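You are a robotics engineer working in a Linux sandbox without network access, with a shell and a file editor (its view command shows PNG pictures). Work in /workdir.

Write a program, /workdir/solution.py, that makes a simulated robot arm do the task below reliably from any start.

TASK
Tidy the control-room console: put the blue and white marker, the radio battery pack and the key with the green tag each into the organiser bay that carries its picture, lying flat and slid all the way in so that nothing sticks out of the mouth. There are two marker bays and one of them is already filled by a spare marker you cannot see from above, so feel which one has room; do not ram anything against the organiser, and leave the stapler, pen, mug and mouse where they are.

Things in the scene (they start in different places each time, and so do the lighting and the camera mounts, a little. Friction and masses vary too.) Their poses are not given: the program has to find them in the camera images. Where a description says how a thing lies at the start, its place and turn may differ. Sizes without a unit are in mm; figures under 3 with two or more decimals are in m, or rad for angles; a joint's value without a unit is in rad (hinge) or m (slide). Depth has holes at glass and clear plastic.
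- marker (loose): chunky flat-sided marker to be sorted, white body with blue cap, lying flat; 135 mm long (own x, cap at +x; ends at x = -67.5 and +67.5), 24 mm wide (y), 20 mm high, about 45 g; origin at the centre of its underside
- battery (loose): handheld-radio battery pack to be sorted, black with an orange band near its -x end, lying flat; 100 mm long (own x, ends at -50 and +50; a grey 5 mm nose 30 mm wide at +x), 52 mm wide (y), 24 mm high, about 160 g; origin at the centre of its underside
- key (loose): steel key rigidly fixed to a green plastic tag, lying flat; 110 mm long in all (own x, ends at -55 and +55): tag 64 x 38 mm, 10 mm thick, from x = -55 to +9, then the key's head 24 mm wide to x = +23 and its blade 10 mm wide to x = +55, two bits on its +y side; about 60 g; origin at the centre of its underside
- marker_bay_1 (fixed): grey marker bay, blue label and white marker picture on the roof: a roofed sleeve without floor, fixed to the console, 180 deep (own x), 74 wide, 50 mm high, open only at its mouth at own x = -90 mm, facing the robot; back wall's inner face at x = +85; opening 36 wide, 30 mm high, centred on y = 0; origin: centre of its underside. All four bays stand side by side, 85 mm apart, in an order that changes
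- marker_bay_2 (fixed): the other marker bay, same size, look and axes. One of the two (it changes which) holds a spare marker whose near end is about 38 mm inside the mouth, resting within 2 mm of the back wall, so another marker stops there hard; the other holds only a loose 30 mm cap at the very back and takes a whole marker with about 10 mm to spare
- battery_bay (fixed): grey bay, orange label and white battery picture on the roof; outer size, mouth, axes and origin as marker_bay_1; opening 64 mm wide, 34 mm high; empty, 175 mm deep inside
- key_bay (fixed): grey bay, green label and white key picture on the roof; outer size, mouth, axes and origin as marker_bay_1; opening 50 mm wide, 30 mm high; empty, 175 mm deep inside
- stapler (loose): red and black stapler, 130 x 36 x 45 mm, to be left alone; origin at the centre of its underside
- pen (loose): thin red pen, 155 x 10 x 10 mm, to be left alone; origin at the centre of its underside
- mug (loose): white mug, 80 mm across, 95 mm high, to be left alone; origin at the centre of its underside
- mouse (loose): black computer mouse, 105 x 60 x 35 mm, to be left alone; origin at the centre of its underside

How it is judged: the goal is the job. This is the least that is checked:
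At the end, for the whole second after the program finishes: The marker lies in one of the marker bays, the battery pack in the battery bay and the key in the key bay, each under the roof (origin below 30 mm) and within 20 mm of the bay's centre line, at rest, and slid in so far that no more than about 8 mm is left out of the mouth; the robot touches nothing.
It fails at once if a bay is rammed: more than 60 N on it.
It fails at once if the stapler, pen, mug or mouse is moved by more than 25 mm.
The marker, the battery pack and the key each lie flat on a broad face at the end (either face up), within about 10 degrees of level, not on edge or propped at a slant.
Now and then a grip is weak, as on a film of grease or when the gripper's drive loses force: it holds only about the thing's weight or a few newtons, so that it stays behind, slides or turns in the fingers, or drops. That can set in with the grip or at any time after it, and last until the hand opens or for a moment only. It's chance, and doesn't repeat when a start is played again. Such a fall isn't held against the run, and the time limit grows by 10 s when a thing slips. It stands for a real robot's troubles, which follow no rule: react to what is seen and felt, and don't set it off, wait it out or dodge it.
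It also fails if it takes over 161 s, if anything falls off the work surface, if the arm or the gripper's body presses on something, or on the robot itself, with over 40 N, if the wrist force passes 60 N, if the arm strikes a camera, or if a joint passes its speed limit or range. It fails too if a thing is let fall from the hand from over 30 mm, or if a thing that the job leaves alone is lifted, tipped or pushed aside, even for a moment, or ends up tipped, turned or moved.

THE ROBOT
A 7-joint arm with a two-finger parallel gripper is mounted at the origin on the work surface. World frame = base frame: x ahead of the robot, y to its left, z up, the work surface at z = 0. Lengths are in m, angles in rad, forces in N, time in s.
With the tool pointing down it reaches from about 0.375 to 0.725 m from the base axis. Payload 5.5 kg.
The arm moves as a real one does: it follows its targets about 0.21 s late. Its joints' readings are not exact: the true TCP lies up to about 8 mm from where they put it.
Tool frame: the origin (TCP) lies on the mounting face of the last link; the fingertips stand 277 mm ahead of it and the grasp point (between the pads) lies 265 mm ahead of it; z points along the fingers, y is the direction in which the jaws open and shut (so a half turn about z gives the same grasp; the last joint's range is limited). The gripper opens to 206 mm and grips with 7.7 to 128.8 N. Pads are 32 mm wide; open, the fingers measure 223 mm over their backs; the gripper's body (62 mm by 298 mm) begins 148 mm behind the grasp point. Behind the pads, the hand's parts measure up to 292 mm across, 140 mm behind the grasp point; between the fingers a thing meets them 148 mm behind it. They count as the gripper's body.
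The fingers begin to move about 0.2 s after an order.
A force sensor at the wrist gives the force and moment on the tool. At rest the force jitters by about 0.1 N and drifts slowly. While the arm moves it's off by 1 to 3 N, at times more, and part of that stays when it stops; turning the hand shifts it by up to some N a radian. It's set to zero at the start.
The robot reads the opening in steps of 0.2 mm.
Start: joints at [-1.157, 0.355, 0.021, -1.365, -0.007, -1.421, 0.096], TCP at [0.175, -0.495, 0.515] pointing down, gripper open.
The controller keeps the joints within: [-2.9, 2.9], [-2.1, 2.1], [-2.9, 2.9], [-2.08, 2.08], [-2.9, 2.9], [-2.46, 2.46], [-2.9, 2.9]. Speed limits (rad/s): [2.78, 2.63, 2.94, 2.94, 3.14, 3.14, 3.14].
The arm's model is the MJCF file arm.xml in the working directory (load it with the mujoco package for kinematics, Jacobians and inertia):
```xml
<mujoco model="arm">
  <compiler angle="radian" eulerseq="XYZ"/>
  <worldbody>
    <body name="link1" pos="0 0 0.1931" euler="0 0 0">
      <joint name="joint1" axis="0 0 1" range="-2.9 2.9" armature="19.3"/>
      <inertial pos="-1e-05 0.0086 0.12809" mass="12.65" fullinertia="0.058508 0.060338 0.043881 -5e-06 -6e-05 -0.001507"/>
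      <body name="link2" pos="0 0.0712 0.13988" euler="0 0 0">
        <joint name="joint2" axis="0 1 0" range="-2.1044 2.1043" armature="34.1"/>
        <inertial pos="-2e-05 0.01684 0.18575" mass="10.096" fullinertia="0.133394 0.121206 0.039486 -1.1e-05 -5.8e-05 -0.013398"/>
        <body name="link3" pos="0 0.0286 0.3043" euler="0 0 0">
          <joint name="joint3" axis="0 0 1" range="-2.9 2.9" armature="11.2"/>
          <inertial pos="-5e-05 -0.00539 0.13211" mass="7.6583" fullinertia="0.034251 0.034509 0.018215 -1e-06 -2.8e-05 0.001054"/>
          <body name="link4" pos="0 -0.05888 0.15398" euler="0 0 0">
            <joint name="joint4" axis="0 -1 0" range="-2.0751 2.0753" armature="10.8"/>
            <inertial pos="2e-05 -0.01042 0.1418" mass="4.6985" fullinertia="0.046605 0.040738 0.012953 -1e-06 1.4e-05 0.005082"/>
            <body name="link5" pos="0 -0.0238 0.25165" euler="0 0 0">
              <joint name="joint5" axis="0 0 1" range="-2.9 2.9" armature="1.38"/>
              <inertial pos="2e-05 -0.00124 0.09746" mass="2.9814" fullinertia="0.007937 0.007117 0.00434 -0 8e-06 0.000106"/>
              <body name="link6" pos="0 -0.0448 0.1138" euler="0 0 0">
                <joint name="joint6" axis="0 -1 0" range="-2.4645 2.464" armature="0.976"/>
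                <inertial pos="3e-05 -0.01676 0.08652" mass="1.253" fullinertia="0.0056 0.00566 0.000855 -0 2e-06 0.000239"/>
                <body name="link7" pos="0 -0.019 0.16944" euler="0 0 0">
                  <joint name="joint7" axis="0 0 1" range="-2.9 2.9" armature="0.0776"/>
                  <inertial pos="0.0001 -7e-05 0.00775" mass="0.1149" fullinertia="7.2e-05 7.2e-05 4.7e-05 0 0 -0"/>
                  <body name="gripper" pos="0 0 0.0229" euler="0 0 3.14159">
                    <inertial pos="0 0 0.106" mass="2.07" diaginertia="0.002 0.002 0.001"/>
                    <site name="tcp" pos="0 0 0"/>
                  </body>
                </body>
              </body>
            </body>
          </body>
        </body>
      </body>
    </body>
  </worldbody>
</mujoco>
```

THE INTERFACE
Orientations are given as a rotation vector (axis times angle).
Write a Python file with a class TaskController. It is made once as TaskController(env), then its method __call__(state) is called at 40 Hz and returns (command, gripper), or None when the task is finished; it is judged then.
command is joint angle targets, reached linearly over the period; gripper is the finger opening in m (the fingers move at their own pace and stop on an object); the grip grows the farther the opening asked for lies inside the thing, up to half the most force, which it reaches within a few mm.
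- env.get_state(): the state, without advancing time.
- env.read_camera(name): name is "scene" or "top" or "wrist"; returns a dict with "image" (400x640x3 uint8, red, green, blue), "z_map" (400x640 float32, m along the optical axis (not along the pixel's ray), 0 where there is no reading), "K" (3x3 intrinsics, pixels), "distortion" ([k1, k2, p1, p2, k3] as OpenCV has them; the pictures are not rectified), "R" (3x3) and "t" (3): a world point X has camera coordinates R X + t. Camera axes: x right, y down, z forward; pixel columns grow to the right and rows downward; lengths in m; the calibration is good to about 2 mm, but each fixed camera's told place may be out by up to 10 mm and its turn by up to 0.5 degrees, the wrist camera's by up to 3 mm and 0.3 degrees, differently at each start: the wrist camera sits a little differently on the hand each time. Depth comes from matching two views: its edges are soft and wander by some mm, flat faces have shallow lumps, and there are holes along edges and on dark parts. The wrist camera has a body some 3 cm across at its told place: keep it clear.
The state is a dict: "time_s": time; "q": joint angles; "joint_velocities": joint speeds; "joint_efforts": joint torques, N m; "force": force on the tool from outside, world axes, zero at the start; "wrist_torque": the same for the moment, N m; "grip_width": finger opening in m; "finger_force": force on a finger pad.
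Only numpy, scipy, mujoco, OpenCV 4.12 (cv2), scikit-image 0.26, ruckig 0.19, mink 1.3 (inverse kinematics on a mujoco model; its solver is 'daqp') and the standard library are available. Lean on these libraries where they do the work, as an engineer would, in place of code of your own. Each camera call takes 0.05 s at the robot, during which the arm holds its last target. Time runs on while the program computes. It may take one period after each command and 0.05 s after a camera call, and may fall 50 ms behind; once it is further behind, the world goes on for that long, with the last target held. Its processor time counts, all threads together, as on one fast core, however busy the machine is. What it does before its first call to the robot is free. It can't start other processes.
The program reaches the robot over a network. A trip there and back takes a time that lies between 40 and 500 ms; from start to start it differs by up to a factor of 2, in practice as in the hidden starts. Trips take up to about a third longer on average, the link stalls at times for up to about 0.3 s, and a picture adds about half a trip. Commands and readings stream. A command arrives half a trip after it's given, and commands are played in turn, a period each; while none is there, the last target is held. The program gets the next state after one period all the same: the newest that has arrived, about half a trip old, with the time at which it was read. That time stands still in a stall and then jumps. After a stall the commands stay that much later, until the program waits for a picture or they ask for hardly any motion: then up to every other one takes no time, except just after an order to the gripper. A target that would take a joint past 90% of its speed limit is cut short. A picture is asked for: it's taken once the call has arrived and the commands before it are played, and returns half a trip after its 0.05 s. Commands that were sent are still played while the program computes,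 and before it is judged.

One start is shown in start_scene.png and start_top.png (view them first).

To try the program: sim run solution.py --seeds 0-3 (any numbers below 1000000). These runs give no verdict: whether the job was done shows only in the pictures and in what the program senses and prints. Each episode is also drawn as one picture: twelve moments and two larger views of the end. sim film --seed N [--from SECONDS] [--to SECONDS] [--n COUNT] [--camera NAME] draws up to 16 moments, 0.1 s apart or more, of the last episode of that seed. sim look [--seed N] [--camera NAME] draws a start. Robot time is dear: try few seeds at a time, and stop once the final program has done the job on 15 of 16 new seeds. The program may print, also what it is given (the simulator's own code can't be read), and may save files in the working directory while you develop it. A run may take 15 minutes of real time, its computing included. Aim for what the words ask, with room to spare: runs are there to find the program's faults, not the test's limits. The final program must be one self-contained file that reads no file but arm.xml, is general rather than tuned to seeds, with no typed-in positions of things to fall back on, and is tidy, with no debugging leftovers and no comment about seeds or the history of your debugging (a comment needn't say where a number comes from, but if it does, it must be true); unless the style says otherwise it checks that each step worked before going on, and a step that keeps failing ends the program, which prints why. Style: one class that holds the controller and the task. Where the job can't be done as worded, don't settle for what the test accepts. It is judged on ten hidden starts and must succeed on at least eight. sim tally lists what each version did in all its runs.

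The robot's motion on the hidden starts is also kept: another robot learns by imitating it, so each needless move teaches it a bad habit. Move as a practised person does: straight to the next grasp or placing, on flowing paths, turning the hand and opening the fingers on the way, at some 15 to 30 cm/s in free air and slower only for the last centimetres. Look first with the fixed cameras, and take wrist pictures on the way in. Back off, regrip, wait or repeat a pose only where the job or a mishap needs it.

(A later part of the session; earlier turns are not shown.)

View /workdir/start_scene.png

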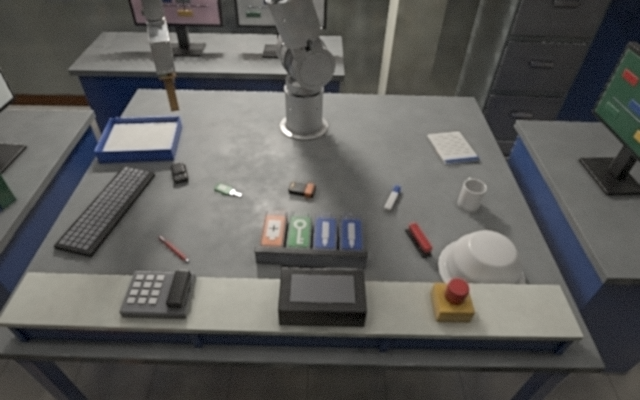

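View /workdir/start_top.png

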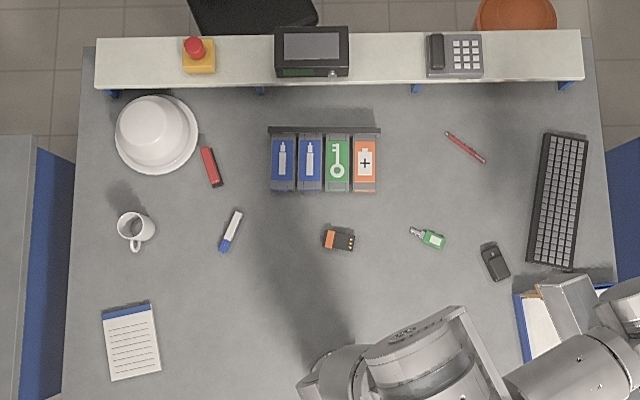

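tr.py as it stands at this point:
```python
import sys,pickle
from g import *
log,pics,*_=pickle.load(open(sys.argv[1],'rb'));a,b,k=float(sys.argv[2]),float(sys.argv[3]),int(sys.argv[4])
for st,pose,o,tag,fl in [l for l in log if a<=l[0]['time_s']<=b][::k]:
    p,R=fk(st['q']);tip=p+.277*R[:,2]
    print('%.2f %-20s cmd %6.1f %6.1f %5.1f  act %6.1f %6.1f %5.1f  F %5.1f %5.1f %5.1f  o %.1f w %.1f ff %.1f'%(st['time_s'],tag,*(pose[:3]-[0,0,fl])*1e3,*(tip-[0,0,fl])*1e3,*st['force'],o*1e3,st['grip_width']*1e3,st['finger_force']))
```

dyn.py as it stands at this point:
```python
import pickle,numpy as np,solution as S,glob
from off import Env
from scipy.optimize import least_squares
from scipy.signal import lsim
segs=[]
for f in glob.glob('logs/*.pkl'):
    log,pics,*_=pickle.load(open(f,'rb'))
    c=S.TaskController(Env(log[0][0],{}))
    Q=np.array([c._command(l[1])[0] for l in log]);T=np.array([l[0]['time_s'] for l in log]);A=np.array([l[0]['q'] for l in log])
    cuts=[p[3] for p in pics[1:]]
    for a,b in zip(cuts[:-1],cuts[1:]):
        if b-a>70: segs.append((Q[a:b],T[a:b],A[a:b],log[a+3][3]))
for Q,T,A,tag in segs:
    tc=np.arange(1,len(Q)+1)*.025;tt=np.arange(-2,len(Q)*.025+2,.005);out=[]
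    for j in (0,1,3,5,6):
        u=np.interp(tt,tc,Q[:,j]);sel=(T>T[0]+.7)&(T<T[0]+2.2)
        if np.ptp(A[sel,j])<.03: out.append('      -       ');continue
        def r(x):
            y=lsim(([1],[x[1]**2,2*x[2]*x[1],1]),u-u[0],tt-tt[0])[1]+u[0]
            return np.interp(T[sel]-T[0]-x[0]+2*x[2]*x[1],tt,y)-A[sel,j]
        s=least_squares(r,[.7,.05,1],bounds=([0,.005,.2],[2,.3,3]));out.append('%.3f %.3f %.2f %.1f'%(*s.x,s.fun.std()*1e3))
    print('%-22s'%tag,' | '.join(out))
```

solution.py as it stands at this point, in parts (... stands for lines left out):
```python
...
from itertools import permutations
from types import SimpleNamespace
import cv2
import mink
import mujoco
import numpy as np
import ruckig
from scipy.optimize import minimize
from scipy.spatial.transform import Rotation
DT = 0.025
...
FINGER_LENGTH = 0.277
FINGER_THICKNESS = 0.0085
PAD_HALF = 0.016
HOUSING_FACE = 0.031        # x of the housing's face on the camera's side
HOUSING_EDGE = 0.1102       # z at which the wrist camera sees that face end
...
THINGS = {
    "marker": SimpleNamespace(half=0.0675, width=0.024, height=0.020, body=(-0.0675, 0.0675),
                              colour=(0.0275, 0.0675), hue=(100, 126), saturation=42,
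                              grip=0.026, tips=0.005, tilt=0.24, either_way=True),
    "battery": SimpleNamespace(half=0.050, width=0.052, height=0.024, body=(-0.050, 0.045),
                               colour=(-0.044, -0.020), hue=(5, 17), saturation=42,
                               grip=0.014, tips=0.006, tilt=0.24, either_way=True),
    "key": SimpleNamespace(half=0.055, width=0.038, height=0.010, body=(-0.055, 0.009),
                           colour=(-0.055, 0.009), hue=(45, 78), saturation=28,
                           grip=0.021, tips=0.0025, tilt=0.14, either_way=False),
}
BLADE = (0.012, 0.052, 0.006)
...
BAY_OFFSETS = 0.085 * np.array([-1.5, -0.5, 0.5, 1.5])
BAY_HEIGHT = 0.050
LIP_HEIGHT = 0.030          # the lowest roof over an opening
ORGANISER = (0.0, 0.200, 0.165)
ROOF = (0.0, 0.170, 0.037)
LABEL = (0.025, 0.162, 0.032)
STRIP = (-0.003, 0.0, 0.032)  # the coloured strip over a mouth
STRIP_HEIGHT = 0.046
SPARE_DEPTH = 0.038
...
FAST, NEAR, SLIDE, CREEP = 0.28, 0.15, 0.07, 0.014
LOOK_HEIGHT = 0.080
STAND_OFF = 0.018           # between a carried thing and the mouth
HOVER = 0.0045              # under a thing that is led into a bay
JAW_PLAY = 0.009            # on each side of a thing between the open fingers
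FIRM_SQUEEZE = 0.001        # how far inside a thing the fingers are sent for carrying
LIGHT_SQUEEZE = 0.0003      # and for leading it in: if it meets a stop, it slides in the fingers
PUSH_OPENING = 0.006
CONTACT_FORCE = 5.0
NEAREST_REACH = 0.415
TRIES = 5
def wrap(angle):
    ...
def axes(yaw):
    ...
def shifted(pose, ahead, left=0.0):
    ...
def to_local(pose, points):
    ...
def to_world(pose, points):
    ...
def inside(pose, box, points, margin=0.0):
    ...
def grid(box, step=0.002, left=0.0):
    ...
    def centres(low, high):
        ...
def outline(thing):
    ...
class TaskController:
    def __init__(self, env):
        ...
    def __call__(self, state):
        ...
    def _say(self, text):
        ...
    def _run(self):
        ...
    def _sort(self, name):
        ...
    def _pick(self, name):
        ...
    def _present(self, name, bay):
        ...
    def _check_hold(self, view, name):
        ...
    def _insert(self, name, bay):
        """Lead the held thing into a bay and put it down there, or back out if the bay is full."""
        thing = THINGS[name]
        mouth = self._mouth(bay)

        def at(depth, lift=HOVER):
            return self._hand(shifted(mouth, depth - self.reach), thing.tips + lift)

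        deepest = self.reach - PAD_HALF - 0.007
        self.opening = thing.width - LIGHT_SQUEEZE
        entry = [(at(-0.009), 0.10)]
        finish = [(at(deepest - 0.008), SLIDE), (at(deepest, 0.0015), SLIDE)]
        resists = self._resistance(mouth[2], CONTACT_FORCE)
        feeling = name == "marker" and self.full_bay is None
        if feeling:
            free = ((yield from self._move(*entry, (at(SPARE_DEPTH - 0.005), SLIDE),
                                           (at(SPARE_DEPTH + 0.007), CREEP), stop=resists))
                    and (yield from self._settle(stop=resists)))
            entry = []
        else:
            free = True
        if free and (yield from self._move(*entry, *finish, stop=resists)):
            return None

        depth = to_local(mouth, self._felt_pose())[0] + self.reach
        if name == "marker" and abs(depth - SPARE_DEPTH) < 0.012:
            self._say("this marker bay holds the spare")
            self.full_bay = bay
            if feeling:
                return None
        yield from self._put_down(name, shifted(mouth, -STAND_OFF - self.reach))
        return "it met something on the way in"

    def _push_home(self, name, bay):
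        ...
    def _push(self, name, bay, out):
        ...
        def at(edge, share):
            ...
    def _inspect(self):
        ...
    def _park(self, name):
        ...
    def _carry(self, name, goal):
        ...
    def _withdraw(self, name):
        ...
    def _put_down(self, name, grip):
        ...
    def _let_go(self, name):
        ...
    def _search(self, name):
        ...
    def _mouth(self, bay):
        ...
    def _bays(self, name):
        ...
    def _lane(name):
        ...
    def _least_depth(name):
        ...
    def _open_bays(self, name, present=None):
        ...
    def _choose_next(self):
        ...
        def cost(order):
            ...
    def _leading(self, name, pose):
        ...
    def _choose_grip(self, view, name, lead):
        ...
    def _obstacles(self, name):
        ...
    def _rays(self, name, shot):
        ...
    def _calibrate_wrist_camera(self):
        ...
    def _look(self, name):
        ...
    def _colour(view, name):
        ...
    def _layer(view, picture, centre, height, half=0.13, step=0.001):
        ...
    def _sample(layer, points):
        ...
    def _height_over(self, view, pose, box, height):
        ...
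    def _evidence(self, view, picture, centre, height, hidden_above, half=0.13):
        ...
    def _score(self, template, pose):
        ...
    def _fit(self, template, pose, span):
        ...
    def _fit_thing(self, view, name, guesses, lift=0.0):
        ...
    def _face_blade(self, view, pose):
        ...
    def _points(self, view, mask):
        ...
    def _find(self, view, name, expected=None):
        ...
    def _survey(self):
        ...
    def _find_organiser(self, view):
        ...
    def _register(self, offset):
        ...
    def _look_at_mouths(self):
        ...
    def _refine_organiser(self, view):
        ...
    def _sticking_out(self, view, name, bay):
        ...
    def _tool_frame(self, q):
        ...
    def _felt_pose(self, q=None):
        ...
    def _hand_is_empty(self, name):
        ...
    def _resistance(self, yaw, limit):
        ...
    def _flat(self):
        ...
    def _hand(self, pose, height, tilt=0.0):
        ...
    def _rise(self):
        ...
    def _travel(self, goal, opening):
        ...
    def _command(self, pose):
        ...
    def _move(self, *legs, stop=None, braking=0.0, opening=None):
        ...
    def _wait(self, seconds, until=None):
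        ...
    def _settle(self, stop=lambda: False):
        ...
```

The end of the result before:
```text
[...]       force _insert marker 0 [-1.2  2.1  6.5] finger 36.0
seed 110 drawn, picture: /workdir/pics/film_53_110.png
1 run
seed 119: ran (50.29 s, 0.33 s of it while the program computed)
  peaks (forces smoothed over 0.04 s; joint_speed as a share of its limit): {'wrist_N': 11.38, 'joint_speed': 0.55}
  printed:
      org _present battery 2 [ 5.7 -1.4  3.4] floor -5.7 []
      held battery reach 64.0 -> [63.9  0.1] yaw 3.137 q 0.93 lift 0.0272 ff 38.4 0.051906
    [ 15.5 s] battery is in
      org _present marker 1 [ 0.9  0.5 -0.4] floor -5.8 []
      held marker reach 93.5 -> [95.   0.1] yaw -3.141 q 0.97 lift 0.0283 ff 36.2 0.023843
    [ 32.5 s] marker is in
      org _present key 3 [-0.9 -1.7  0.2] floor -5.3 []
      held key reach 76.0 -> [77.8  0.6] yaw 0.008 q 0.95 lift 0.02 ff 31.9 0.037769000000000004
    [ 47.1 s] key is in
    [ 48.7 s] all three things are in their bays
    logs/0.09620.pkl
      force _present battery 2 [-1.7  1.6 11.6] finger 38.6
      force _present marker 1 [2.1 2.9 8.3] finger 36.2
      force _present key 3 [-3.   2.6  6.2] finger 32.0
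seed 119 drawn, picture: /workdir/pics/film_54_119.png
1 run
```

```bash
cd /workdir; python tr.py logs/0.08376.pkl 38.5 48.5 5;python tr.py logs/0.08350.pkl 39.5 45.5 5
```

View /workdir/pics/film_52_106.png

```text
38.50 _insert marker 1     cmd  538.6 -144.7   9.5  act  527.5 -144.8   9.4  F   0.4   1.9  -0.8  o 23.7 w 24.1 ff 11.3
38.59 _insert marker 1     cmd  540.1 -144.7   9.5  act  528.6 -144.7   9.4  F  -0.2   1.6  -0.7  o 23.7 w 24.1 ff 11.3
38.77 _insert marker 1     cmd  540.3 -144.7   9.5  act  531.3 -144.9   9.6  F  -0.0   2.1  -0.3  o 23.7 w 24.1 ff 11.3
38.88 _insert marker 1     cmd  540.3 -144.7   9.5  act  533.1 -144.9   9.6  F  -0.4   1.9  -0.2  o 23.7 w 24.1 ff 11.2
39.00 _insert marker 1     cmd  540.3 -144.7   9.5  act  534.8 -144.9   9.6  F  -0.2   1.7  -0.3  o 23.7 w 24.1 ff 11.2
39.11 _present marker 0    cmd  540.1 -144.7   9.5  act  535.0 -144.8   9.3  F  -7.4   0.7   1.0  o 23.0 w 24.1 ff 10.9
39.21 _present marker 0    cmd  537.3 -144.7   9.5  act  535.2 -144.7   9.0  F -10.2   0.3   1.3  o 23.0 w 24.1 ff 10.9
39.34 _present marker 0    cmd  528.7 -144.7   9.5  act  535.8 -144.6   8.7  F -12.2   0.2   1.2  o 23.0 w 24.1 ff 11.0
39.52 _present marker 0    cmd  515.2 -144.8   9.5  act  536.3 -144.6   8.6  F -12.7  -0.1   1.3  o 23.0 w 24.1 ff 11.0
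39.66 _present marker 0    cmd  500.2 -144.9   9.5  act  536.3 -144.6   8.6  F -12.8  -0.1   1.3  o 23.0 w 24.1 ff 11.0
39.77 _present marker 0    cmd  487.1 -144.9   9.5  act  536.3 -144.5   8.6  F -12.9  -0.2   1.6  o 23.0 w 23.8 ff 33.0
39.88 _present marker 0    cmd  479.5 -144.9   9.8  act  536.2 -144.6   8.6  F  -9.8  -0.2   1.6  o 23.0 w 23.8 ff 36.0
39.93 _present marker 0    cmd  477.3 -144.9  14.2  act  535.9 -144.4   8.3  F  -0.4   1.7  -0.7  o 23.0 w 23.8 ff 36.0
40.13 _present marker 0    cmd  477.3 -145.2  22.0  act  525.3 -142.2   7.5  F   0.5   2.0  -0.8  o 23.0 w 24.1 ff 5.9
40.28 _present marker 0    cmd  477.3 -149.8  25.8  act  507.4 -141.5   8.5  F  -0.6   2.1  -0.2  o 23.0 w 24.1 ff 5.9
40.41 _present marker 0    cmd  477.3 -164.4  26.0  act  493.9 -141.7   8.9  F  -0.8   1.8  -0.3  o 23.0 w 24.1 ff 5.9
40.52 _present marker 0    cmd  477.4 -186.8  26.0  act  484.3 -142.4   9.2  F  -0.8   2.1  -0.4  o 23.0 w 24.1 ff 5.9
40.65 _present marker 0    cmd  477.5 -209.4  26.0  act  479.2 -143.6  11.2  F  -1.0   1.6  -1.1  o 23.0 w 24.1 ff 5.9
40.68 _present marker 0    cmd  477.6 -224.6  26.0  act  479.3 -144.0  12.2  F  -0.9   1.5  -1.2  o 23.0 w 24.1 ff 5.9
40.81 _present marker 0    cmd  477.6 -229.7  26.0  act  480.3 -145.1  17.0  F   1.0   1.6  -0.4  o 23.0 w 23.8 ff 35.0
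41.02 _put_down marker     cmd  477.6 -229.9  26.2  act  476.8 -150.3  24.2  F  -0.1   3.1  -1.1  o 23.7 w 23.8 ff 35.2
41.97 _put_down marker     cmd  477.2 -229.6  25.2  act  478.0 -228.7  26.4  F   0.2   1.8  -0.6  o 23.7 w 23.8 ff 35.3
42.04 _put_down marker     cmd  475.6 -228.0  20.7  act  478.1 -228.8  26.4  F   0.4   1.8  -0.5  o 23.7 w 23.8 ff 35.3
42.15 _put_down marker     cmd  473.5 -226.1  15.2  act  477.9 -229.2  26.3  F   0.2   1.8  -0.7  o 23.7 w 23.8 ff 35.3
42.39 _put_down marker     cmd  471.5 -224.3   9.8  act  477.7 -229.8  26.2  F   0.0   1.7  -0.7  o 23.7 w 23.8 ff 35.3
42.50 _put_down marker     cmd  470.5 -223.3   7.2  act  477.7 -229.8  26.2  F  -0.0   1.6  -0.8  o 23.7 w 23.8 ff 35.3
42.62 _put_down marker     cmd  470.4 -223.3   7.0  act  477.7 -229.8  26.2  F   0.1   1.6  -0.6  o 42.0 w 23.8 ff 10.8
42.77 _put_down marker     cmd  470.4 -223.3   7.0  act  477.5 -229.7  25.8  F   0.1   1.7   0.0  o 42.0 w 23.8 ff 10.8
42.88 _put_down marker     cmd  470.4 -223.3   7.0  act  477.6 -229.8  23.0  F   0.7   1.4   0.5  o 42.0 w 23.8 ff 10.8
42.98 _pick marker         cmd  470.4 -223.3   7.7  act  474.4 -228.6  18.1  F  -0.0   1.6  -0.3  o 42.0 w 23.8 ff 10.8
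43.11 _pick marker         cmd  470.4 -223.3  14.5  act  470.6 -226.8  12.1  F   0.3   0.9   0.4  o 42.0 w 23.8 ff 10.8
43.23 _pick marker         cmd  470.4 -223.3  30.3  act  469.6 -225.1   8.8  F  -0.5   1.4   0.6  o 42.0 w 23.8 ff 10.8
43.34 _pick marker         cmd  470.4 -223.3  48.5  act  470.1 -224.0   7.6  F  -0.7   1.4   1.3  o 42.0 w 23.8 ff 10.8
43.52 _pick marker         cmd  470.4 -223.3  61.6  act  471.0 -223.4   7.4  F   0.1   1.7   0.1  o 42.0 w 40.7 ff 0.0
43.65 _pick marker         cmd  469.7 -223.3  69.4  act  470.8 -223.2   7.2  F  -0.1   1.6  -0.0  o 42.0 w 42.0 ff 0.0
43.73 _pick marker         cmd  468.5 -223.3  76.7  act  470.8 -223.2   7.2  F  -0.0   1.6  -0.0  o 42.0 w 42.0 ff 0.0
43.84 _pick marker         cmd  468.0 -223.3  79.9  act  467.8 -222.1   8.6  F   0.2   1.5  -1.7  o 42.0 w 42.0 ff 0.0
44.83 _pick marker         cmd  468.0 -223.3  79.7  act  468.0 -222.5  79.3  F  -0.1   1.6  -0.3  o 42.0 w 42.0 ff 0.0
44.95 _pick marker         cmd  468.1 -223.3  74.9  act  467.7 -222.4  79.3  F   0.1   1.6  -0.2  o 42.0 w 42.0 ff 0.0
45.01 _pick marker         cmd  468.3 -223.4  64.7  act  467.7 -222.4  79.3  F   0.2   1.7  -0.3  o 42.0 w 42.0 ff 0.0
45.14 _pick marker         cmd  468.4 -223.5  55.2  act  468.2 -222.6  79.8  F   0.0   1.5  -0.1  o 42.0 w 42.0 ff 0.0
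45.27 _pick marker         cmd  468.5 -223.5  47.1  act  468.4 -222.6  80.1  F   0.1   1.6  -0.1  o 42.0 w 42.0 ff 0.0
45.42 _pick marker         cmd  468.5 -223.5  35.3  act  468.4 -222.7  80.1  F   0.1   1.8  -0.2  o 42.0 w 42.0 ff 0.0
45.52 _pick marker         cmd  468.5 -223.5  21.8  act  468.3 -222.9  80.1  F   0.1   1.7  -0.1  o 42.0 w 42.0 ff 0.0
45.65 _pick marker         cmd  468.5 -223.5  10.9  act  470.8 -224.3  79.1  F   0.7   1.6   1.5  o 42.0 w 42.0 ff 0.0
45.83 _pick marker         cmd  468.5 -223.5   5.8  act  469.5 -224.0  64.3  F   0.2   1.8  -0.4  o 42.0 w 42.0 ff 0.0
45.96 _pick marker         cmd  468.5 -223.5   5.0  act  467.5 -223.3  53.2  F   0.1   1.8  -0.7  o 42.0 w 42.0 ff 0.0
46.08 _pick marker         cmd  468.5 -223.5   5.0  act  468.7 -223.7  43.5  F   0.8   1.4   1.0  o 23.0 w 42.0 ff 0.0
46.20 _pick marker         cmd  468.5 -223.5   5.0  act  469.0 -223.9  32.4  F  -0.1   2.0  -0.4  o 23.0 w 42.0 ff 0.0
46.24 _present marker 0    cmd  468.5 -223.5   5.1  act  468.7 -223.7  28.0  F   0.2   1.4  -1.0  o 23.0 w 42.0 ff 0.0
46.38 _present marker 0    cmd  468.5 -223.5   8.5  act  467.4 -223.3  15.6  F  -0.3   1.2  -0.5  o 23.0 w 42.0 ff 0.0
46.50 _present marker 0    cmd  468.5 -223.5  17.3  act  467.4 -223.3   8.5  F  -0.0   1.6  -0.7  o 23.0 w 42.0 ff 0.0
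46.65 _present marker 0    cmd  468.8 -223.8  24.6  act  468.3 -223.6   6.1  F   0.1   1.7  -0.1  o 23.0 w 42.0 ff 0.0
46.80 _present marker 0    cmd  472.6 -226.3  26.0  act  469.0 -223.9   5.9  F   0.1   1.4   0.1  o 23.0 w 26.6 ff 0.0
46.96 _present marker 0    cmd  476.4 -228.8  26.0  act  468.9 -223.9   5.8  F  -0.4   1.1   5.6  o 23.0 w 23.8 ff 35.9
47.04 _present marker 0    cmd  476.8 -229.1  26.0  act  468.9 -223.9   5.9  F   0.2   1.5   3.3  o 42.0 w 23.8 ff 36.0
47.91 _present marker 0    cmd  476.8 -229.1  26.0  act  476.4 -229.1  26.4  F  -0.2   1.7  -0.3  o 42.0 w 23.0 ff 0.0
48.03 _present marker 0    cmd  476.8 -229.1  26.0  act  476.1 -229.0  25.9  F  -0.1   1.7  -0.2  o 42.0 w 23.0 ff 0.0
48.20 _pick marker         cmd  476.8 -229.1  26.7  act  476.8 -229.3  26.2  F  -0.1   1.6  -0.1  o 42.0 w 23.0 ff 0.0
48.31 _pick marker         cmd  476.8 -229.1  33.4  act  476.8 -229.3  26.2  F  -0.2   1.6  -0.1  o 42.0 w 23.0 ff 0.0
48.46 _pick marker         cmd  476.8 -229.1  46.8  act  476.7 -229.3  26.1  F  -0.1   1.8  -0.1  o 42.0 w 23.0 ff 0.0
39.51 _pick key            cmd  567.0  438.1  66.5  act  567.5  435.7  82.4  F   0.8  -0.4   0.2  o 56.0 w 55.9 ff 0.0
39.62 _pick key            cmd  566.6  439.5  56.2  act  567.4  435.8  82.1  F   0.6  -0.6   0.3  o 56.0 w 55.9 ff 0.0
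39.75 _pick key            cmd  566.5  439.9  47.9  act  567.5  435.7  82.1  F   0.6  -0.6   0.7  o 56.0 w 55.9 ff 0.0
39.86 _pick key            cmd  566.5  439.9  36.2  act  567.5  435.7  82.0  F   0.6  -0.6   0.5  o 56.0 w 55.9 ff 0.0
40.00 _pick key            cmd  566.5  439.9  22.2  act  567.6  436.2  81.4  F  -0.0  -0.6   1.9  o 56.0 w 55.9 ff 0.0
40.11 _pick key            cmd  566.5  439.9  10.3  act  568.8  438.0  75.4  F   1.4  -0.9   1.1  o 56.0 w 55.9 ff 0.0
40.22 _pick key            cmd  566.5  439.9   3.9  act  566.6  438.6  64.8  F   0.6  -0.6  -0.0  o 56.0 w 55.9 ff 0.0
40.38 _pick key            cmd  566.5  439.9   2.5  act  565.9  439.1  51.2  F   0.4  -0.8   0.4  o 56.0 w 55.9 ff 0.0
40.47 _pick key            cmd  566.5  439.9   2.5  act  567.0  439.3  45.1  F   0.7   0.0   0.7  o 37.0 w 55.9 ff 0.0
40.58 _pick key            cmd  566.5  439.9   2.5  act  568.1  438.4  35.2  F   0.9  -0.7   1.2  o 37.0 w 55.9 ff 0.0
40.68 _present key 3       cmd  566.5  439.9   2.5  act  567.4  438.2  23.5  F   0.8  -0.0  -0.2  o 37.0 w 55.9 ff 0.0
40.88 _present key 3       cmd  566.5  439.9   4.8  act  566.0  438.7   7.1  F   0.5  -0.9  -0.3  o 37.0 w 55.9 ff 0.0
40.97 _present key 3       cmd  566.5  439.9  15.6  act  566.2  439.1   4.5  F   0.7  -0.5  -0.2  o 37.0 w 55.9 ff 0.0
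40.97 _present key 3       cmd  566.5  439.9  34.1  act  566.2  439.1   4.5  F   0.7  -0.5  -0.2  o 37.0 w 55.9 ff 0.0
41.26 _present key 3       cmd  566.0  439.3  52.8  act  566.9  440.2   3.3  F   0.7  -0.2   0.3  o 37.0 w 39.0 ff 0.0
41.34 _present key 3       cmd  562.7  435.5  64.0  act  566.9  440.2   3.3  F   0.0  -0.0   5.3  o 37.0 w 37.8 ff 29.2
41.48 _present key 3       cmd  555.2  426.9  66.5  act  566.9  440.2   3.3  F   0.1  -0.1   3.0  o 37.0 w 37.8 ff 27.2
41.63 _present key 3       cmd  543.7  413.8  66.5  act  566.8  440.1   3.0  F   0.7  -0.2   0.3  o 37.0 w 38.0 ff 9.3
41.76 _present key 3       cmd  530.4  398.6  66.5  act  564.2  438.8   3.8  F   1.0  -0.8  -2.1  o 37.0 w 38.0 ff 9.3
41.88 _present key 3       cmd  516.9  383.2  66.5  act  561.2  439.2  15.2  F   0.0  -0.4  -2.2  o 37.0 w 38.0 ff 9.3
41.98 _present key 3       cmd  503.4  367.7  66.5  act  563.7  442.2  34.6  F   0.9  -0.1  -0.3  o 37.0 w 38.0 ff 9.3
42.11 _present key 3       cmd  490.0  352.3  66.5  act  566.1  442.7  54.4  F   0.2  -0.6   0.2  o 37.0 w 38.0 ff 9.3
42.23 _present key 3       cmd  476.5  336.9  66.5  act  563.2  437.4  64.9  F   0.7  -0.1   1.5  o 37.0 w 38.0 ff 9.3
42.37 _present key 3       cmd  463.0  321.5  66.5  act  553.1  425.4  67.6  F   1.4   0.1   0.4  o 37.0 w 38.0 ff 9.3
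42.47 _present key 3       cmd  449.6  306.1  66.5  act  542.3  414.6  67.6  F   0.6   0.3  -0.3  o 37.0 w 38.0 ff 9.3
42.58 _present key 3       cmd  436.1  290.7  66.5  act  529.2  401.2  68.1  F  -0.1  -1.2  -0.2  o 37.0 w 38.0 ff 9.3
42.70 _present key 3       cmd  422.6  275.3  66.5  act  516.9  387.3  68.9  F   0.1  -0.5   0.5  o 37.0 w 38.0 ff 9.3
42.86 _present key 3       cmd  409.9  260.7  66.5  act  500.6  368.0  69.4  F   0.7   0.8   0.8  o 37.0 w 38.0 ff 9.3
42.90 _present key 3       cmd  400.3  249.8  66.3  act  496.4  362.9  69.4  F   0.1   0.2  -0.4  o 37.0 w 38.0 ff 9.3
43.05 _present key 3       cmd  395.0  243.7  62.2  act  480.7  344.4  69.3  F  -0.6   0.1   0.1  o 37.0 w 38.0 ff 9.3
43.19 _present key 3       cmd  393.5  242.0  49.1  act  465.4  327.1  69.2  F  -0.5  -0.0  -0.4  o 37.0 w 38.0 ff 9.3
43.37 _present key 3       cmd  393.4  241.9  32.4  act  446.6  305.6  69.1  F  -1.0  -0.7  -0.8  o 37.0 w 38.0 ff 9.3
43.50 _present key 3       cmd  393.4  241.9  19.8  act  432.4  289.1  69.1  F  -0.7   0.3  -0.5  o 37.0 w 38.0 ff 9.3
43.57 _present key 3       cmd  393.4  241.9  16.1  act  425.2  281.0  69.1  F  -1.2   0.1  -0.4  o 37.0 w 38.0 ff 9.3
44.52 _insert key 3        cmd  393.4  241.9  14.2  act  393.0  243.0  15.7  F  -0.8  -0.7  -0.5  o 37.7 w 38.0 ff 9.3
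44.73 _insert key 3        cmd  394.9  241.9  12.9  act  393.9  243.5  15.3  F  -0.8  -0.7  -0.4  o 37.7 w 38.0 ff 9.3
44.85 _insert key 3        cmd  398.5  242.0   9.9  act  393.4  243.2  14.8  F  -0.9  -1.0  -0.3  o 37.7 w 38.0 ff 9.3
44.98 _insert key 3        cmd  402.7  242.2   7.4  act  393.1  242.9  14.3  F  -0.9  -0.7  -0.5  o 37.7 w 38.0 ff 9.3
45.08 _insert key 3        cmd  409.0  242.9   7.0  act  393.1  242.9  14.2  F  -1.0  -0.6  -0.3  o 37.7 w 38.0 ff 9.3
45.23 _insert key 3        cmd  417.5  244.1   7.0  act  393.1  242.7  13.9  F  -1.3  -0.4  -0.1  o 37.7 w 38.0 ff 9.4
45.35 _insert key 3        cmd  426.1  245.2   7.0  act  393.4  241.2  12.1  F  -0.7  -0.4  -0.1  o 37.7 w 38.0 ff 9.4
45.48 _insert key 3        cmd  434.8  246.4   7.0  act  395.2  239.8   8.9  F  -1.5  -1.0  -1.0  o 37.7 w 38.0 ff 9.4
```

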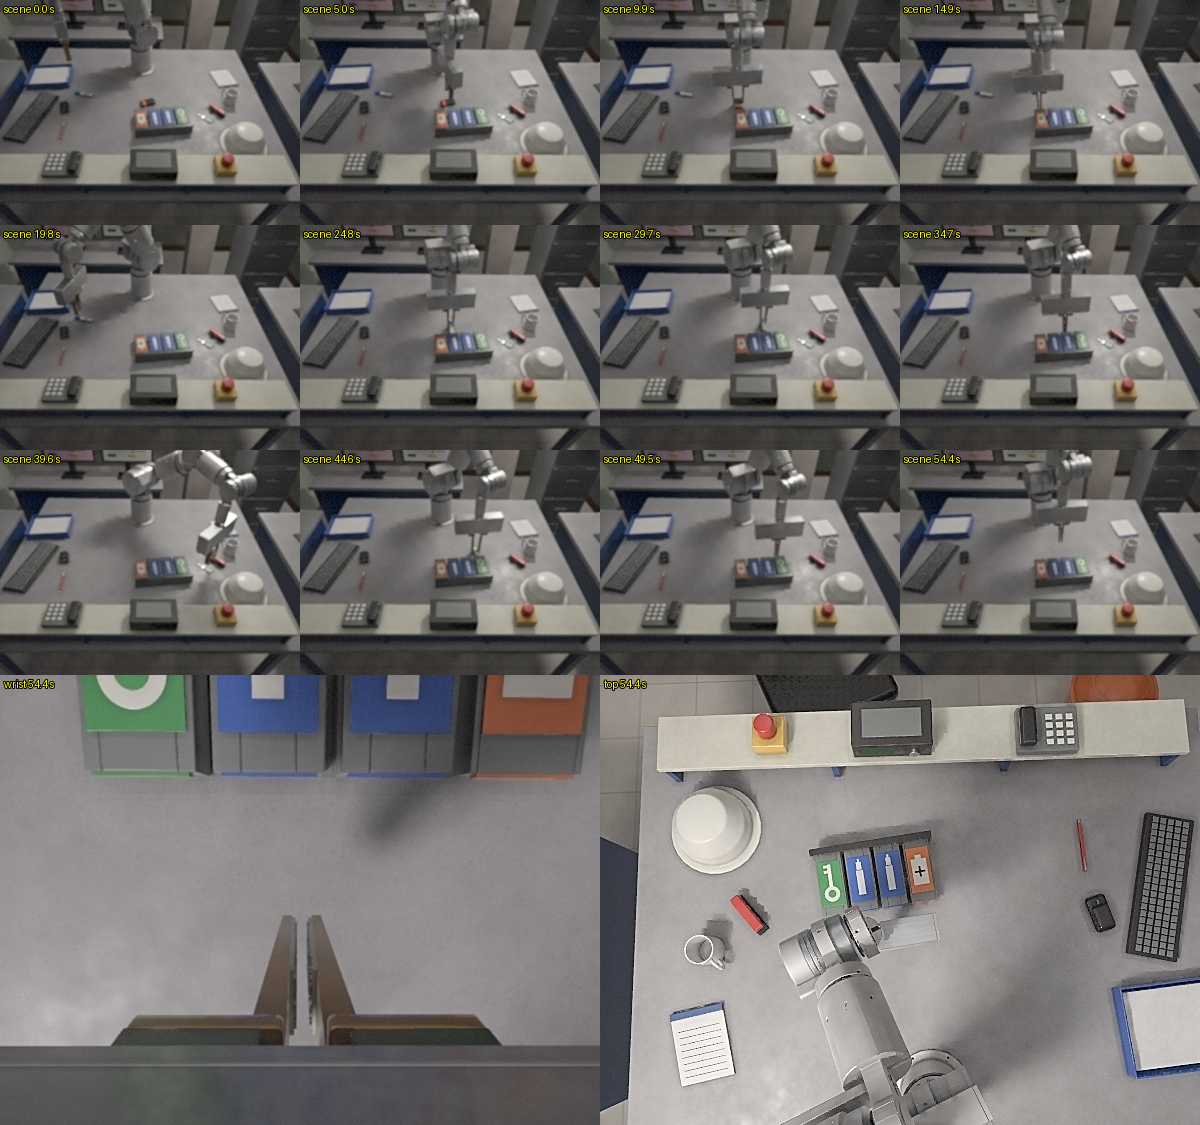

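```bash
cd /workdir; cat solution.py devtail.py | sed 's/self._resistance(mouth\[2\], CONTACT_FORCE)/self._resistance(mouth[2], 99)/' > dev.py; sim run dev.py --seeds 105 | grep -v -e ' org '; python - <<'E'
import pickle,glob,numpy as np,cv2
H=[]
for f in glob.glob('logs/*.pkl'):
    log,pics,*_=pickle.load(open(f,'rb'))
    for n,tag,c,_ in pics:
        if tag.startswith('_present battery'):
            im=c['image'];hsv=cv2.cvtColor(im,cv2.COLOR_RGB2HSV)[:220];g=np.median(im[100:300].reshape(-1,3),0)
            hsv=cv2.cvtColor(cv2.transform(im,np.diag(g.mean()/g)),cv2.COLOR_RGB2HSV)[:130]
            m=(hsv[...,1]>90)&(hsv[...,0]<25);H.append(np.percentile(hsv[...,0][m],[5,95]).tolist())
print(H)
E
```

```bash
cd /workdir; sed -n 1,470p solution.py
```

```text
seed 105: ran (58.38 s, 0.23 s of it while the program computed)
  peaks (forces smoothed over 0.04 s; joint_speed as a share of its limit): {'wrist_N': 13.28, 'joint_speed': 0.56}
  printed:
      held battery reach 64.0 -> [63.1 -0.2] yaw 0.012 q 0.96 lift 0.0301 ff 36.5 0.051906
      out battery 63.0 expected 76.0 59.7
    [ 14.8 s] battery is in
      held key reach 76.0 -> [75.8  0.1] yaw 0.019 q 0.97 lift 0.0214 ff 30.0 0.037769000000000004
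      out key 59.0 expected 86.0 57.2
    [ 27.7 s] key is in
      held marker reach 93.5 -> [92.9  0.1] yaw -3.136 q 0.94 lift 0.0285 ff 35.6 0.023843
      out marker 95.0 expected 111.0 65.2
    [ 41.7 s] marker: it does not lie in the mouth as it was put
      held marker reach 93.5 -> [92.1  0. ] yaw -3.133 q 0.94 lift 0.0235 ff 35.6 0.023843
      out marker 68.0 expected 111.0 65.8
    [ 55.3 s] marker is in
      out battery 0.0 expected 76.0 76.8
      out key 0.0 expected 86.0 76.8
      out marker 0.0 expected 111.0 76.8
    [ 56.8 s] all three things are in their bays
    logs/0.08924.pkl
      force _present battery 0 [-2.7 -3.   6.6] finger 36.7
      force _present key 2 [-2.5 -2.8  5.3] finger 30.0
      force _present marker 3 [-2.3 -2.5  6.5] finger 35.8
      force _insert marker 3 [-13.9   2.1   1.6] finger 35.6
      force _push_home marker 3 [-14.2   2.3   4.8] finger 64.4
      force _present marker 1 [3.1 1.6 7.3] finger 35.7
seed 105 drawn, picture: /workdir/pics/film_55_105.png
1 run
[[9.0, 11.0], [9.0, 10.0], [9.0, 9.0], [9.0, 10.0], [9.0, 9.0], [9.0, 11.0], [10.0, 11.0], [10.0, 11.0], [10.0, 11.0], [10.0, 11.0], [8.0, 9.0], [10.0, 11.0], [7.0, 9.0], [7.0, 8.0], [10.0, 11.0], [8.0, 9.0]]
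```

```text
"""Sort the marker, the battery pack and the key into the bays of the organiser.

The top camera gives the layout.  Each thing is then gripped across its width, behind its
middle, led into its bay as far as the fingers allow, put down, and pushed home with the
shut fingers.  Wrist pictures on the way give the last millimetres and check each step.

A flat pose is (x, y, yaw).  A hand pose is (x, y, z, yaw, tilt) of the point between the
fingertips: yaw is the heading of the wrist camera's side, and tilt swings the fingertips
that way.  A box is (x from, x to, half width) in the frame of a flat pose.
"""
from itertools import permutations
from types import SimpleNamespace

import cv2
import mink
import mujoco
import numpy as np
import ruckig
from scipy.optimize import minimize
from scipy.spatial.transform import Rotation

DT = 0.025

# The hand, in the tool frame.
FINGER_LENGTH = 0.277
FINGER_THICKNESS = 0.0085
PAD_HALF = 0.016
HOUSING_FACE = 0.031        # x of the housing's face on the camera's side
HOUSING_EDGE = 0.1102       # z at which the wrist camera sees that face end

# The things, in their own frames.  body and colour: the stretch of x that has the full height
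# and that shows the hue; grip: how far behind the middle the pads go; tips: the fingertips'
# height over the console in that grip; tilt: the hand's tilt at the end of the push.
THINGS = {
    "marker": SimpleNamespace(half=0.0675, width=0.024, height=0.020, body=(-0.0675, 0.0675),
                              colour=(0.0275, 0.0675), hue=(100, 126), saturation=42,
                              grip=0.026, tips=0.005, tilt=0.24, either_way=True),
    "battery": SimpleNamespace(half=0.050, width=0.052, height=0.024, body=(-0.050, 0.045),
                               colour=(-0.044, -0.020), hue=(5, 17), saturation=42,
                               grip=0.014, tips=0.006, tilt=0.24, either_way=True),
    "key": SimpleNamespace(half=0.055, width=0.038, height=0.010, body=(-0.055, 0.009),
                           colour=(-0.055, 0.009), hue=(45, 78), saturation=28,
                           grip=0.021, tips=0.0025, tilt=0.14, either_way=False),
}
BLADE = (0.012, 0.052, 0.006)

# The organiser, whose pose is the middle of the row of mouths, x pointing inwards.
BAY_OFFSETS = 0.085 * np.array([-1.5, -0.5, 0.5, 1.5])
BAY_HEIGHT = 0.050
LIP_HEIGHT = 0.030          # the lowest roof over an opening
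ORGANISER = (0.0, 0.200, 0.165)
ROOF = (0.0, 0.170, 0.037)
LABEL = (0.025, 0.162, 0.032)
STRIP = (-0.003, 0.0, 0.032)  # the coloured strip over a mouth
STRIP_HEIGHT = 0.046
SPARE_DEPTH = 0.038

# How the job is done.
FAST, NEAR, SLIDE, CREEP = 0.28, 0.15, 0.07, 0.014
LOOK_HEIGHT = 0.080
STAND_OFF = 0.018           # between a carried thing and the mouth
HOVER = 0.0045              # under a thing that is led into a bay
JAW_PLAY = 0.009            # on each side of a thing between the open fingers
FIRM_SQUEEZE = 0.001        # how far inside a thing the fingers are sent for carrying
LIGHT_SQUEEZE = 0.0003      # and for leading it in: if it meets a stop, it slides in the fingers
PUSH_OPENING = 0.006
CONTACT_FORCE = 5.0
NEAREST_REACH = 0.415
TRIES = 5


def wrap(angle):
    return (angle + np.pi) % (2 * np.pi) - np.pi


def axes(yaw):
    """The x and y axes of a flat pose, as rows."""
    return np.array([[np.cos(yaw), np.sin(yaw)], [-np.sin(yaw), np.cos(yaw)]])


def shifted(pose, ahead, left=0.0):
    return np.r_[pose[:2] + np.array([ahead, left]) @ axes(pose[2]), pose[2]]


def to_local(pose, points):
    return (points[..., :2] - pose[:2]) @ axes(pose[2]).T


def to_world(pose, points):
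    return pose[:2] + points @ axes(pose[2])


def inside(pose, box, points, margin=0.0):
    x, y = np.moveaxis(to_local(pose, points), -1, 0)
    return (x > box[0] - margin) & (x < box[1] + margin) & (abs(y) < box[2] + margin)


def grid(box, step=0.002, left=0.0):
    """Points that cover a box evenly."""
    def centres(low, high):
        edges = np.linspace(low, high, max(1, round((high - low) / step)) + 1)
        return (edges[1:] + edges[:-1]) / 2
    return np.dstack(np.meshgrid(centres(*box[:2]), left + centres(-box[2], box[2]))).reshape(-1, 2)


def outline(thing):
    return -thing.half, thing.half, thing.width / 2


class TaskController:
    def __init__(self, env):
        cv2.setNumThreads(1)
        self.env = env
        spec = mujoco.MjSpec.from_file("arm.xml")
        spec.body("gripper").add_site(name="tips", pos=[0, 0, FINGER_LENGTH])
        self.model = spec.compile()
        self.data = mujoco.MjData(self.model)
        self.ik = mink.Configuration(self.model)
        self.tool_task = mink.FrameTask("tips", "site", position_cost=100.0, orientation_cost=5.0)
        self.elbow_task = mink.PostureTask(self.model, [1e-3, 1e-3, 0.1, 1e-3, 1e-3, 1e-3, 1e-3])
        self.limits = [mink.ConfigurationLimit(self.model, min_distance_from_limits=0.02)]

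        self.state = env.get_state()
        self.ik.update(self.state["q"])
        self.pose = self._felt_pose()           # the hand pose last commanded
        self.home = self.pose.copy()
        self.opening = self.state["grip_width"]
        self.floor = 0.0                        # z at which the fingertips would touch the console
        self.rays = {}
        self.camera_shift = np.zeros(3)         # the wrist camera's mounting error, camera axes
        self.tip_in_camera = None
        self.heading_in_camera = None

        self.loose = {}                         # flat poses of the things still to be sorted
        self.stowed = {}                        # the bay of each thing that is done
        self.organiser = None
        self.bay_kinds = []
        self.full_bay = None
        self.fixtures = None                    # points on everything else on the console
        self.registered = False
        self.reach = 0.0                        # from the pads' middle to the held thing's front
        self.readings = []
        self.stopped_at = None                  # the felt pose at which a move was last cut short
        self.task = self._run()

    def __call__(self, state):
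        self.state = state
        self.readings.append(state["q"].copy())
        try:
            return next(self.task, None)
        except RuntimeError as reason:
            self._say(f"giving up: {reason}")
            return None

    def _say(self, text):
        print(f"[{self.state['time_s']:5.1f} s] {text}")

    # ------------------------------------------------------------------ the task

    def _run(self):
        self._calibrate_wrist_camera()
        self._survey()
        attempts = dict.fromkeys(THINGS, 0)
        trouble = None
        while self.loose:
            if trouble is None:
                name = self._choose_next()
            if attempts[name] == TRIES:
                yield from self._move(self._rise())
                raise RuntimeError(f"the {name} is not in after {TRIES} attempts ({trouble or 'way blocked'})")
            attempts[name] += 1
            trouble = yield from self._sort(name)
            if trouble is not None:
                self._say(f"{name}: {trouble}")
        yield from self._inspect()
        self._say("all three things are in their bays")

    def _sort(self, name):
        """Take one thing to its bay, or out of the way.  Returns what went wrong, if anything."""
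        trouble = yield from self._pick(name)
        while trouble is None:
            bays = self._open_bays(name)
            if not bays:
                return (yield from self._park(name))
            bay = min(bays, key=lambda b: np.linalg.norm(self._mouth(b)[:2] - self.pose[:2]))
            trouble = (yield from self._present(name, bay)) or (yield from self._insert(name, bay))
            if trouble is None and bay != self.full_bay:
                return (yield from self._push_home(name, bay))
        return trouble

    def _pick(self, name):
        thing = THINGS[name]
        for _ in range(TRIES):
            grip = shifted(self._leading(name, self.loose[name]), -thing.grip)
            yield from self._travel(grip, thing.width + 2 * JAW_PLAY)
            view = self._look("wrist")
            found = self._find(view, name, self.loose[name])
            if found is None:
                yield from self._search(name)
                continue
            self._register(found[:2] - self.loose[name][:2])
            self.loose[name] = found
            lead = self._leading(name, found)
            if np.linalg.norm(lead[:2] - grip[:2]) < 0.07 and abs(wrap(lead[2] - grip[2])) < 0.5:
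                break
        else:
            return "it is not where it was seen"

        behind, play = self._choose_grip(view, name, lead)
        grip = shifted(lead, -behind)
        self.opening = thing.width + 2 * play
        yield from self._move((self._hand(grip, BAY_HEIGHT + 0.005), NEAR), (self._hand(grip, thing.tips), 0.12))
        self.opening = thing.width - FIRM_SQUEEZE
        self.reach = thing.half + behind
        yield from self._wait(0.3)              # the hold is checked from the start of the lift on
        return None

    def _present(self, name, bay):
        """Carry the held thing to a mouth, and see how the two stand to each other."""
        if not (yield from self._carry(name, shifted(self._mouth(bay), -STAND_OFF - self.reach))):
            return "it slipped from the fingers"
        return (yield from self._check_hold(self._look_at_mouths(), name))

    def _check_hold(self, view, name):
        """Measure how the thing sits in the fingers, and let go of it if it sits badly."""
        thing = THINGS[name]
        hand = view.hand
        lift = view.tip_height - thing.tips
        self.loose[name] = guess = shifted(hand, self.reach - thing.half)
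        ways = [guess, guess + [0, 0, np.pi]] if thing.either_way else [guess]
        seen, quality = self._fit_thing(view, name, ways, lift)
        ahead, aside = to_local(hand, seen)
        front = ahead + thing.body[1] - 0.012
        level = lift + thing.height
        droop = level - self._height_over(view, hand, (front - 0.004, front + 0.004, 0.005), level)
        hanging = (quality > 0.5 and abs(aside) < 0.003 and abs(np.sin(seen[2] - hand[2])) < 0.05
                   and abs(droop) < lift / 2 and self.state["finger_force"] > 1.0)
        if not hanging:
            # It has sunk to the console and may lie under the fingertips, which must not go down.
            yield from self._let_go(name)
            return "it has sunk from the fingers"
        self.reach = ahead + thing.half
        if not -0.002 < droop < 0.0035 or self.reach < self._least_depth(name) + PAD_HALF + 0.016:
            yield from self._put_down(name, shifted(hand, -0.008))
            return "it has shifted in the fingers"
        return None

    def _insert(self, name, bay):
        """Lead the held thing into a bay and put it down there, or back out if the bay is full."""
        thing = THINGS[name]
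        mouth = self._mouth(bay)

        def at(depth, lift=HOVER):
            return self._hand(shifted(mouth, depth - self.reach), thing.tips + lift)

        deepest = self.reach - PAD_HALF - 0.007
        self.opening = thing.width - LIGHT_SQUEEZE
        entry = [(at(-0.009), 0.10)]
        finish = [(at(deepest - 0.008), SLIDE), (at(deepest, 0.0015), SLIDE)]
        resists = self._resistance(mouth[2], CONTACT_FORCE)
        feeling = name == "marker" and self.full_bay is None
        if feeling:
            free = ((yield from self._move(*entry, (at(SPARE_DEPTH - 0.005), SLIDE),
                                           (at(SPARE_DEPTH + 0.007), CREEP), stop=resists))
                    and (yield from self._settle(stop=resists)))
            entry = []
        else:
            free = True
        if free and (yield from self._move(*entry, *finish, stop=resists)):
            return None

        depth = to_local(mouth, self._felt_pose())[0] + self.reach
        if name == "marker" and abs(depth - SPARE_DEPTH) < 0.012:
            self._say("this marker bay holds the spare")
            self.full_bay = bay
            if feeling:
                return None
        yield from self._put_down(name, shifted(mouth, -STAND_OFF - self.reach))
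        return "it met something on the way in"

    def _push_home(self, name, bay):
        """Let go of the thing that stands in the mouth, get behind it, and push it in."""
        thing = THINGS[name]
        mouth = self._mouth(bay)
        rear = to_local(mouth, self.pose)[0] + self.reach - 2 * thing.half
        self.opening = thing.width + 0.012
        yield from self._wait(0.1)
        behind = shifted(mouth, rear - PAD_HALF - 0.008)
        yield from self._move((self._hand(behind, thing.tips + 0.002), 0.12))
        self.opening = PUSH_OPENING
        yield from self._wait(0.05)
        out = self._sticking_out(self._look_at_mouths(), name, bay)
        if not 0.0 < out < min(0.007 - rear, 2 * thing.half - self._least_depth(name)):
            self.loose[name] = shifted(mouth, thing.half - out if out else rear)
            if name == "marker" and abs(2 * thing.half - out - SPARE_DEPTH) < 0.005:
                self.full_bay = bay             # it stopped at the spare and slid in the fingers unfelt
            yield from self._let_go(name)
            return "it does not lie in the mouth as it was put"
        out = yield from self._push(name, bay, out)
        if out > 0.003:
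            self.loose[name] = shifted(mouth, thing.half - out)
            return "it would not slide in"
        self._say(f"{name} is in")
        del self.loose[name]
        self.stowed[name] = bay
        return None

    def _push(self, name, bay, out):
        """Push with the fingers' front edges, tilted so that the tips pass under the roof.

        Returns how far short of the mouth the edges stayed.
        """
        thing = THINGS[name]
        mouth = self._mouth(bay)
        tilt = np.clip((np.linalg.norm(mouth[:2]) - NEAREST_REACH - 0.020) / 0.47, 0.0, thing.tilt)

        def at(edge, share):
            rock = PAD_HALF * np.sin(share * tilt)
            return self._hand(shifted(mouth, edge - PAD_HALF), thing.tips + rock, share * tilt)

        edge_height = thing.tips + 2 * PAD_HALF * np.sin(tilt)
        end = (LIP_HEIGHT - edge_height) * np.tan(tilt) - 0.001
        resists = self._resistance(mouth[2], 2 * CONTACT_FORCE)
        first = len(self.readings)
        yield from self._move((at(-min(0.008, out), 0.9), SLIDE), (at(end, 1.0), 0.025), stop=resists)
        yield from self._wait(0.2)
        yield from self._move(self._rise())
        yield from self._wait(1.0, lambda: self._felt_pose()[2] > self.floor + thing.tips + 0.010)
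        return -PAD_HALF - max(to_local(mouth, self._felt_pose(q))[0] for q in self.readings[first:])

    def _inspect(self):
        """Draw back, see that nothing sticks out of a mouth, and push again what does."""
        for _ in range(TRIES):
            sides = BAY_OFFSETS[list(self.stowed.values())]
            side = np.clip(to_local(self.organiser, self.pose)[1], sides.max() - 0.15, sides.min() + 0.15)
            above = self._hand(shifted(self.organiser, -0.10, side), LOOK_HEIGHT + 0.02)
            yield from self._move(self._rise(), (above, FAST))
            view = self._look_at_mouths()
            out, name = max((self._sticking_out(view, n, b), n) for n, b in self.stowed.items())
            if not out:
                return
            self._say(f"{name} sticks out by {1000 * out:.0f} mm")
            behind = shifted(self._mouth(self.stowed[name]), -out - PAD_HALF - 0.010)
            yield from self._move((self._hand(behind, LOOK_HEIGHT), FAST),
                                  (self._hand(behind, THINGS[name].tips), 0.10))
            yield from self._push(name, self.stowed[name], out)
        yield from self._move(self._rise())
        raise RuntimeError(f"the {name} will not go all the way in")

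    def _park(self, name):
        """Put the held thing where it blocks no other thing's way into its bay."""
        thing = THINGS[name]
        lanes = [(self._mouth(b), self._lane(n)) for n in self.loose if n != name for b in self._bays(n)]
        cover = grid(outline(thing), 0.012)
        obstacles = self._obstacles(name)
        spots = [shifted(self.organiser, *p) for p in grid((-0.22, 0.0, 0.40), 0.02)]
        for spot in sorted(spots, key=lambda s: np.linalg.norm(s[:2] - self.pose[:2])):
            grip = shifted(spot, thing.half - self.reach)
            if (NEAREST_REACH < np.linalg.norm(grip[:2]) < 0.65
                    and not any(inside(*lane, to_world(spot, cover), 0.012).any() for lane in lanes)
                    and not inside(spot, outline(thing), obstacles, 0.030).any()):
                break
        else:
            yield from self._put_down(name, self._flat())
            raise RuntimeError(f"no room to put the {name} aside")
        self._say(f"{name}: the way to its bay is blocked, putting it aside")
        if not (yield from self._carry(name, grip)):
            return "it slipped from the fingers"
        trouble = yield from self._check_hold(self._look("wrist"), name)
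        if trouble is None:
            yield from self._put_down(name, grip)
        return trouble

    def _carry(self, name, goal):
        """Move the grip to a flat pose, just above what lies on the way.  False if the thing is lost."""
        thing = THINGS[name]
        legs = self._withdraw(name)
        self.opening = thing.width - FIRM_SQUEEZE
        start = legs[-1][0] if legs else self.pose
        start, goal = start[[0, 1, 3]], self._hand(goal, 0.0)[[0, 1, 3]]
        box = (self.reach - 2 * thing.half, self.reach, thing.width / 2 + FINGER_THICKNESS)
        obstacles = self._obstacles(name)
        heights = [obstacles[inside(pose, box, obstacles, 0.010), 2].max(initial=0.0)
                   for pose in np.linspace(start, goal, 24)]
        low = thing.height + 0.006
        high = max(low, thing.tips + max(0.020, max(heights) + 0.014))
        kept = yield from self._move(*legs, (self._hand(start, high), FAST), (self._hand(goal, high), FAST),
                                     (self._hand(goal, low), NEAR),
                                     stop=lambda: self._hand_is_empty(name), braking=0.2)
        if not kept:
            self.loose[name] = shifted(self.stopped_at[[0, 1, 3]], self.reach - thing.half)
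        return kept

    def _withdraw(self, name):
        """The legs, if any are needed, that draw the held thing out of the mouth it is in."""
        front = shifted(self._flat(), self.reach)
        if not inside(self.organiser, ORGANISER, front):
            return []
        back = to_local(self.organiser, front)[0] + STAND_OFF
        height = THINGS[name].tips + HOVER
        return [(self._hand(self._flat(), height), 0.05), (self._hand(shifted(self._flat(), -back), height), 0.12)]

    def _put_down(self, name, grip):
        thing = THINGS[name]
        self.opening = min(self.state["grip_width"], thing.width) - LIGHT_SQUEEZE / 2
        yield from self._move(*self._withdraw(name), (self._hand(grip, thing.tips + 0.002), 0.05))
        self.loose[name] = shifted(grip, self.reach - thing.half)
        yield from self._let_go(name)

    def _let_go(self, name):
        self.opening = THINGS[name].width + 2 * JAW_PLAY
        yield from self._wait(0.3)

    def _search(self, name):
        """Clear the top camera's view and find a thing that the wrist camera did not."""
        yield from self._move(self._rise(), (self.home, FAST))
        yield from self._settle()
        found = self._find(self._look("top"), name)
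        if found is None:
            raise RuntimeError(f"cannot find the {name}")
        self.loose[name] = found

    # ------------------------------------------------------------------ planning

    def _mouth(self, bay):
        return shifted(self.organiser, 0.0, BAY_OFFSETS[bay])

    def _bays(self, name):
        return [b for b, kind in enumerate(self.bay_kinds) if kind == name and b != self.full_bay]

    @staticmethod
    def _lane(name):
        """The box before a mouth that a thing and the open fingers need."""
        thing = THINGS[name]
        return (-STAND_OFF - 2 * thing.half - 0.012, 0.0,
                thing.width / 2 + JAW_PLAY + FINGER_THICKNESS + 0.005)

    @staticmethod
    def _least_depth(name):
        """How far a thing must be in its bay before it is safe to push it."""
        return SPARE_DEPTH + 0.008 if name == "marker" else 0.015

    def _open_bays(self, name, present=None):
        """The bays for a thing that no other loose thing lies in front of."""
        others = [to_world(self.loose[n], grid(outline(THINGS[n]), 0.004))
                  for n in (self.loose if present is None else present) if n != name]
        return [b for b in self._bays(name)
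                if not any(inside(self._mouth(b), self._lane(name), p).any() for p in others)]

    def _choose_next(self):
        """The first thing of the order with the fewest blocked bays and the shortest way."""
        def cost(order):
            total, here = 0.0, self.pose[:2]
            for i, name in enumerate(order):
                bays = self._bays(name)
                total += 10.0 * (1 - len(self._open_bays(name, order[i:])) / len(bays))
                mouth = np.mean([self._mouth(b)[:2] for b in bays], axis=0)
                total += np.linalg.norm(self.loose[name][:2] - here)
                here = mouth
            return total
        return min(permutations(self.loose), key=cost)[0]

    def _leading(self, name, pose):
        """A thing's pose with x towards the end that is to go into the bay first."""
        if THINGS[name].either_way and np.cos(pose[2] - self.organiser[2]) < 0:
            return pose + [0, 0, np.pi]
        return pose

    def _choose_grip(self, view, name, lead):
        """How far behind its middle to grip a thing, and with what play, so that the fingers land free."""
```

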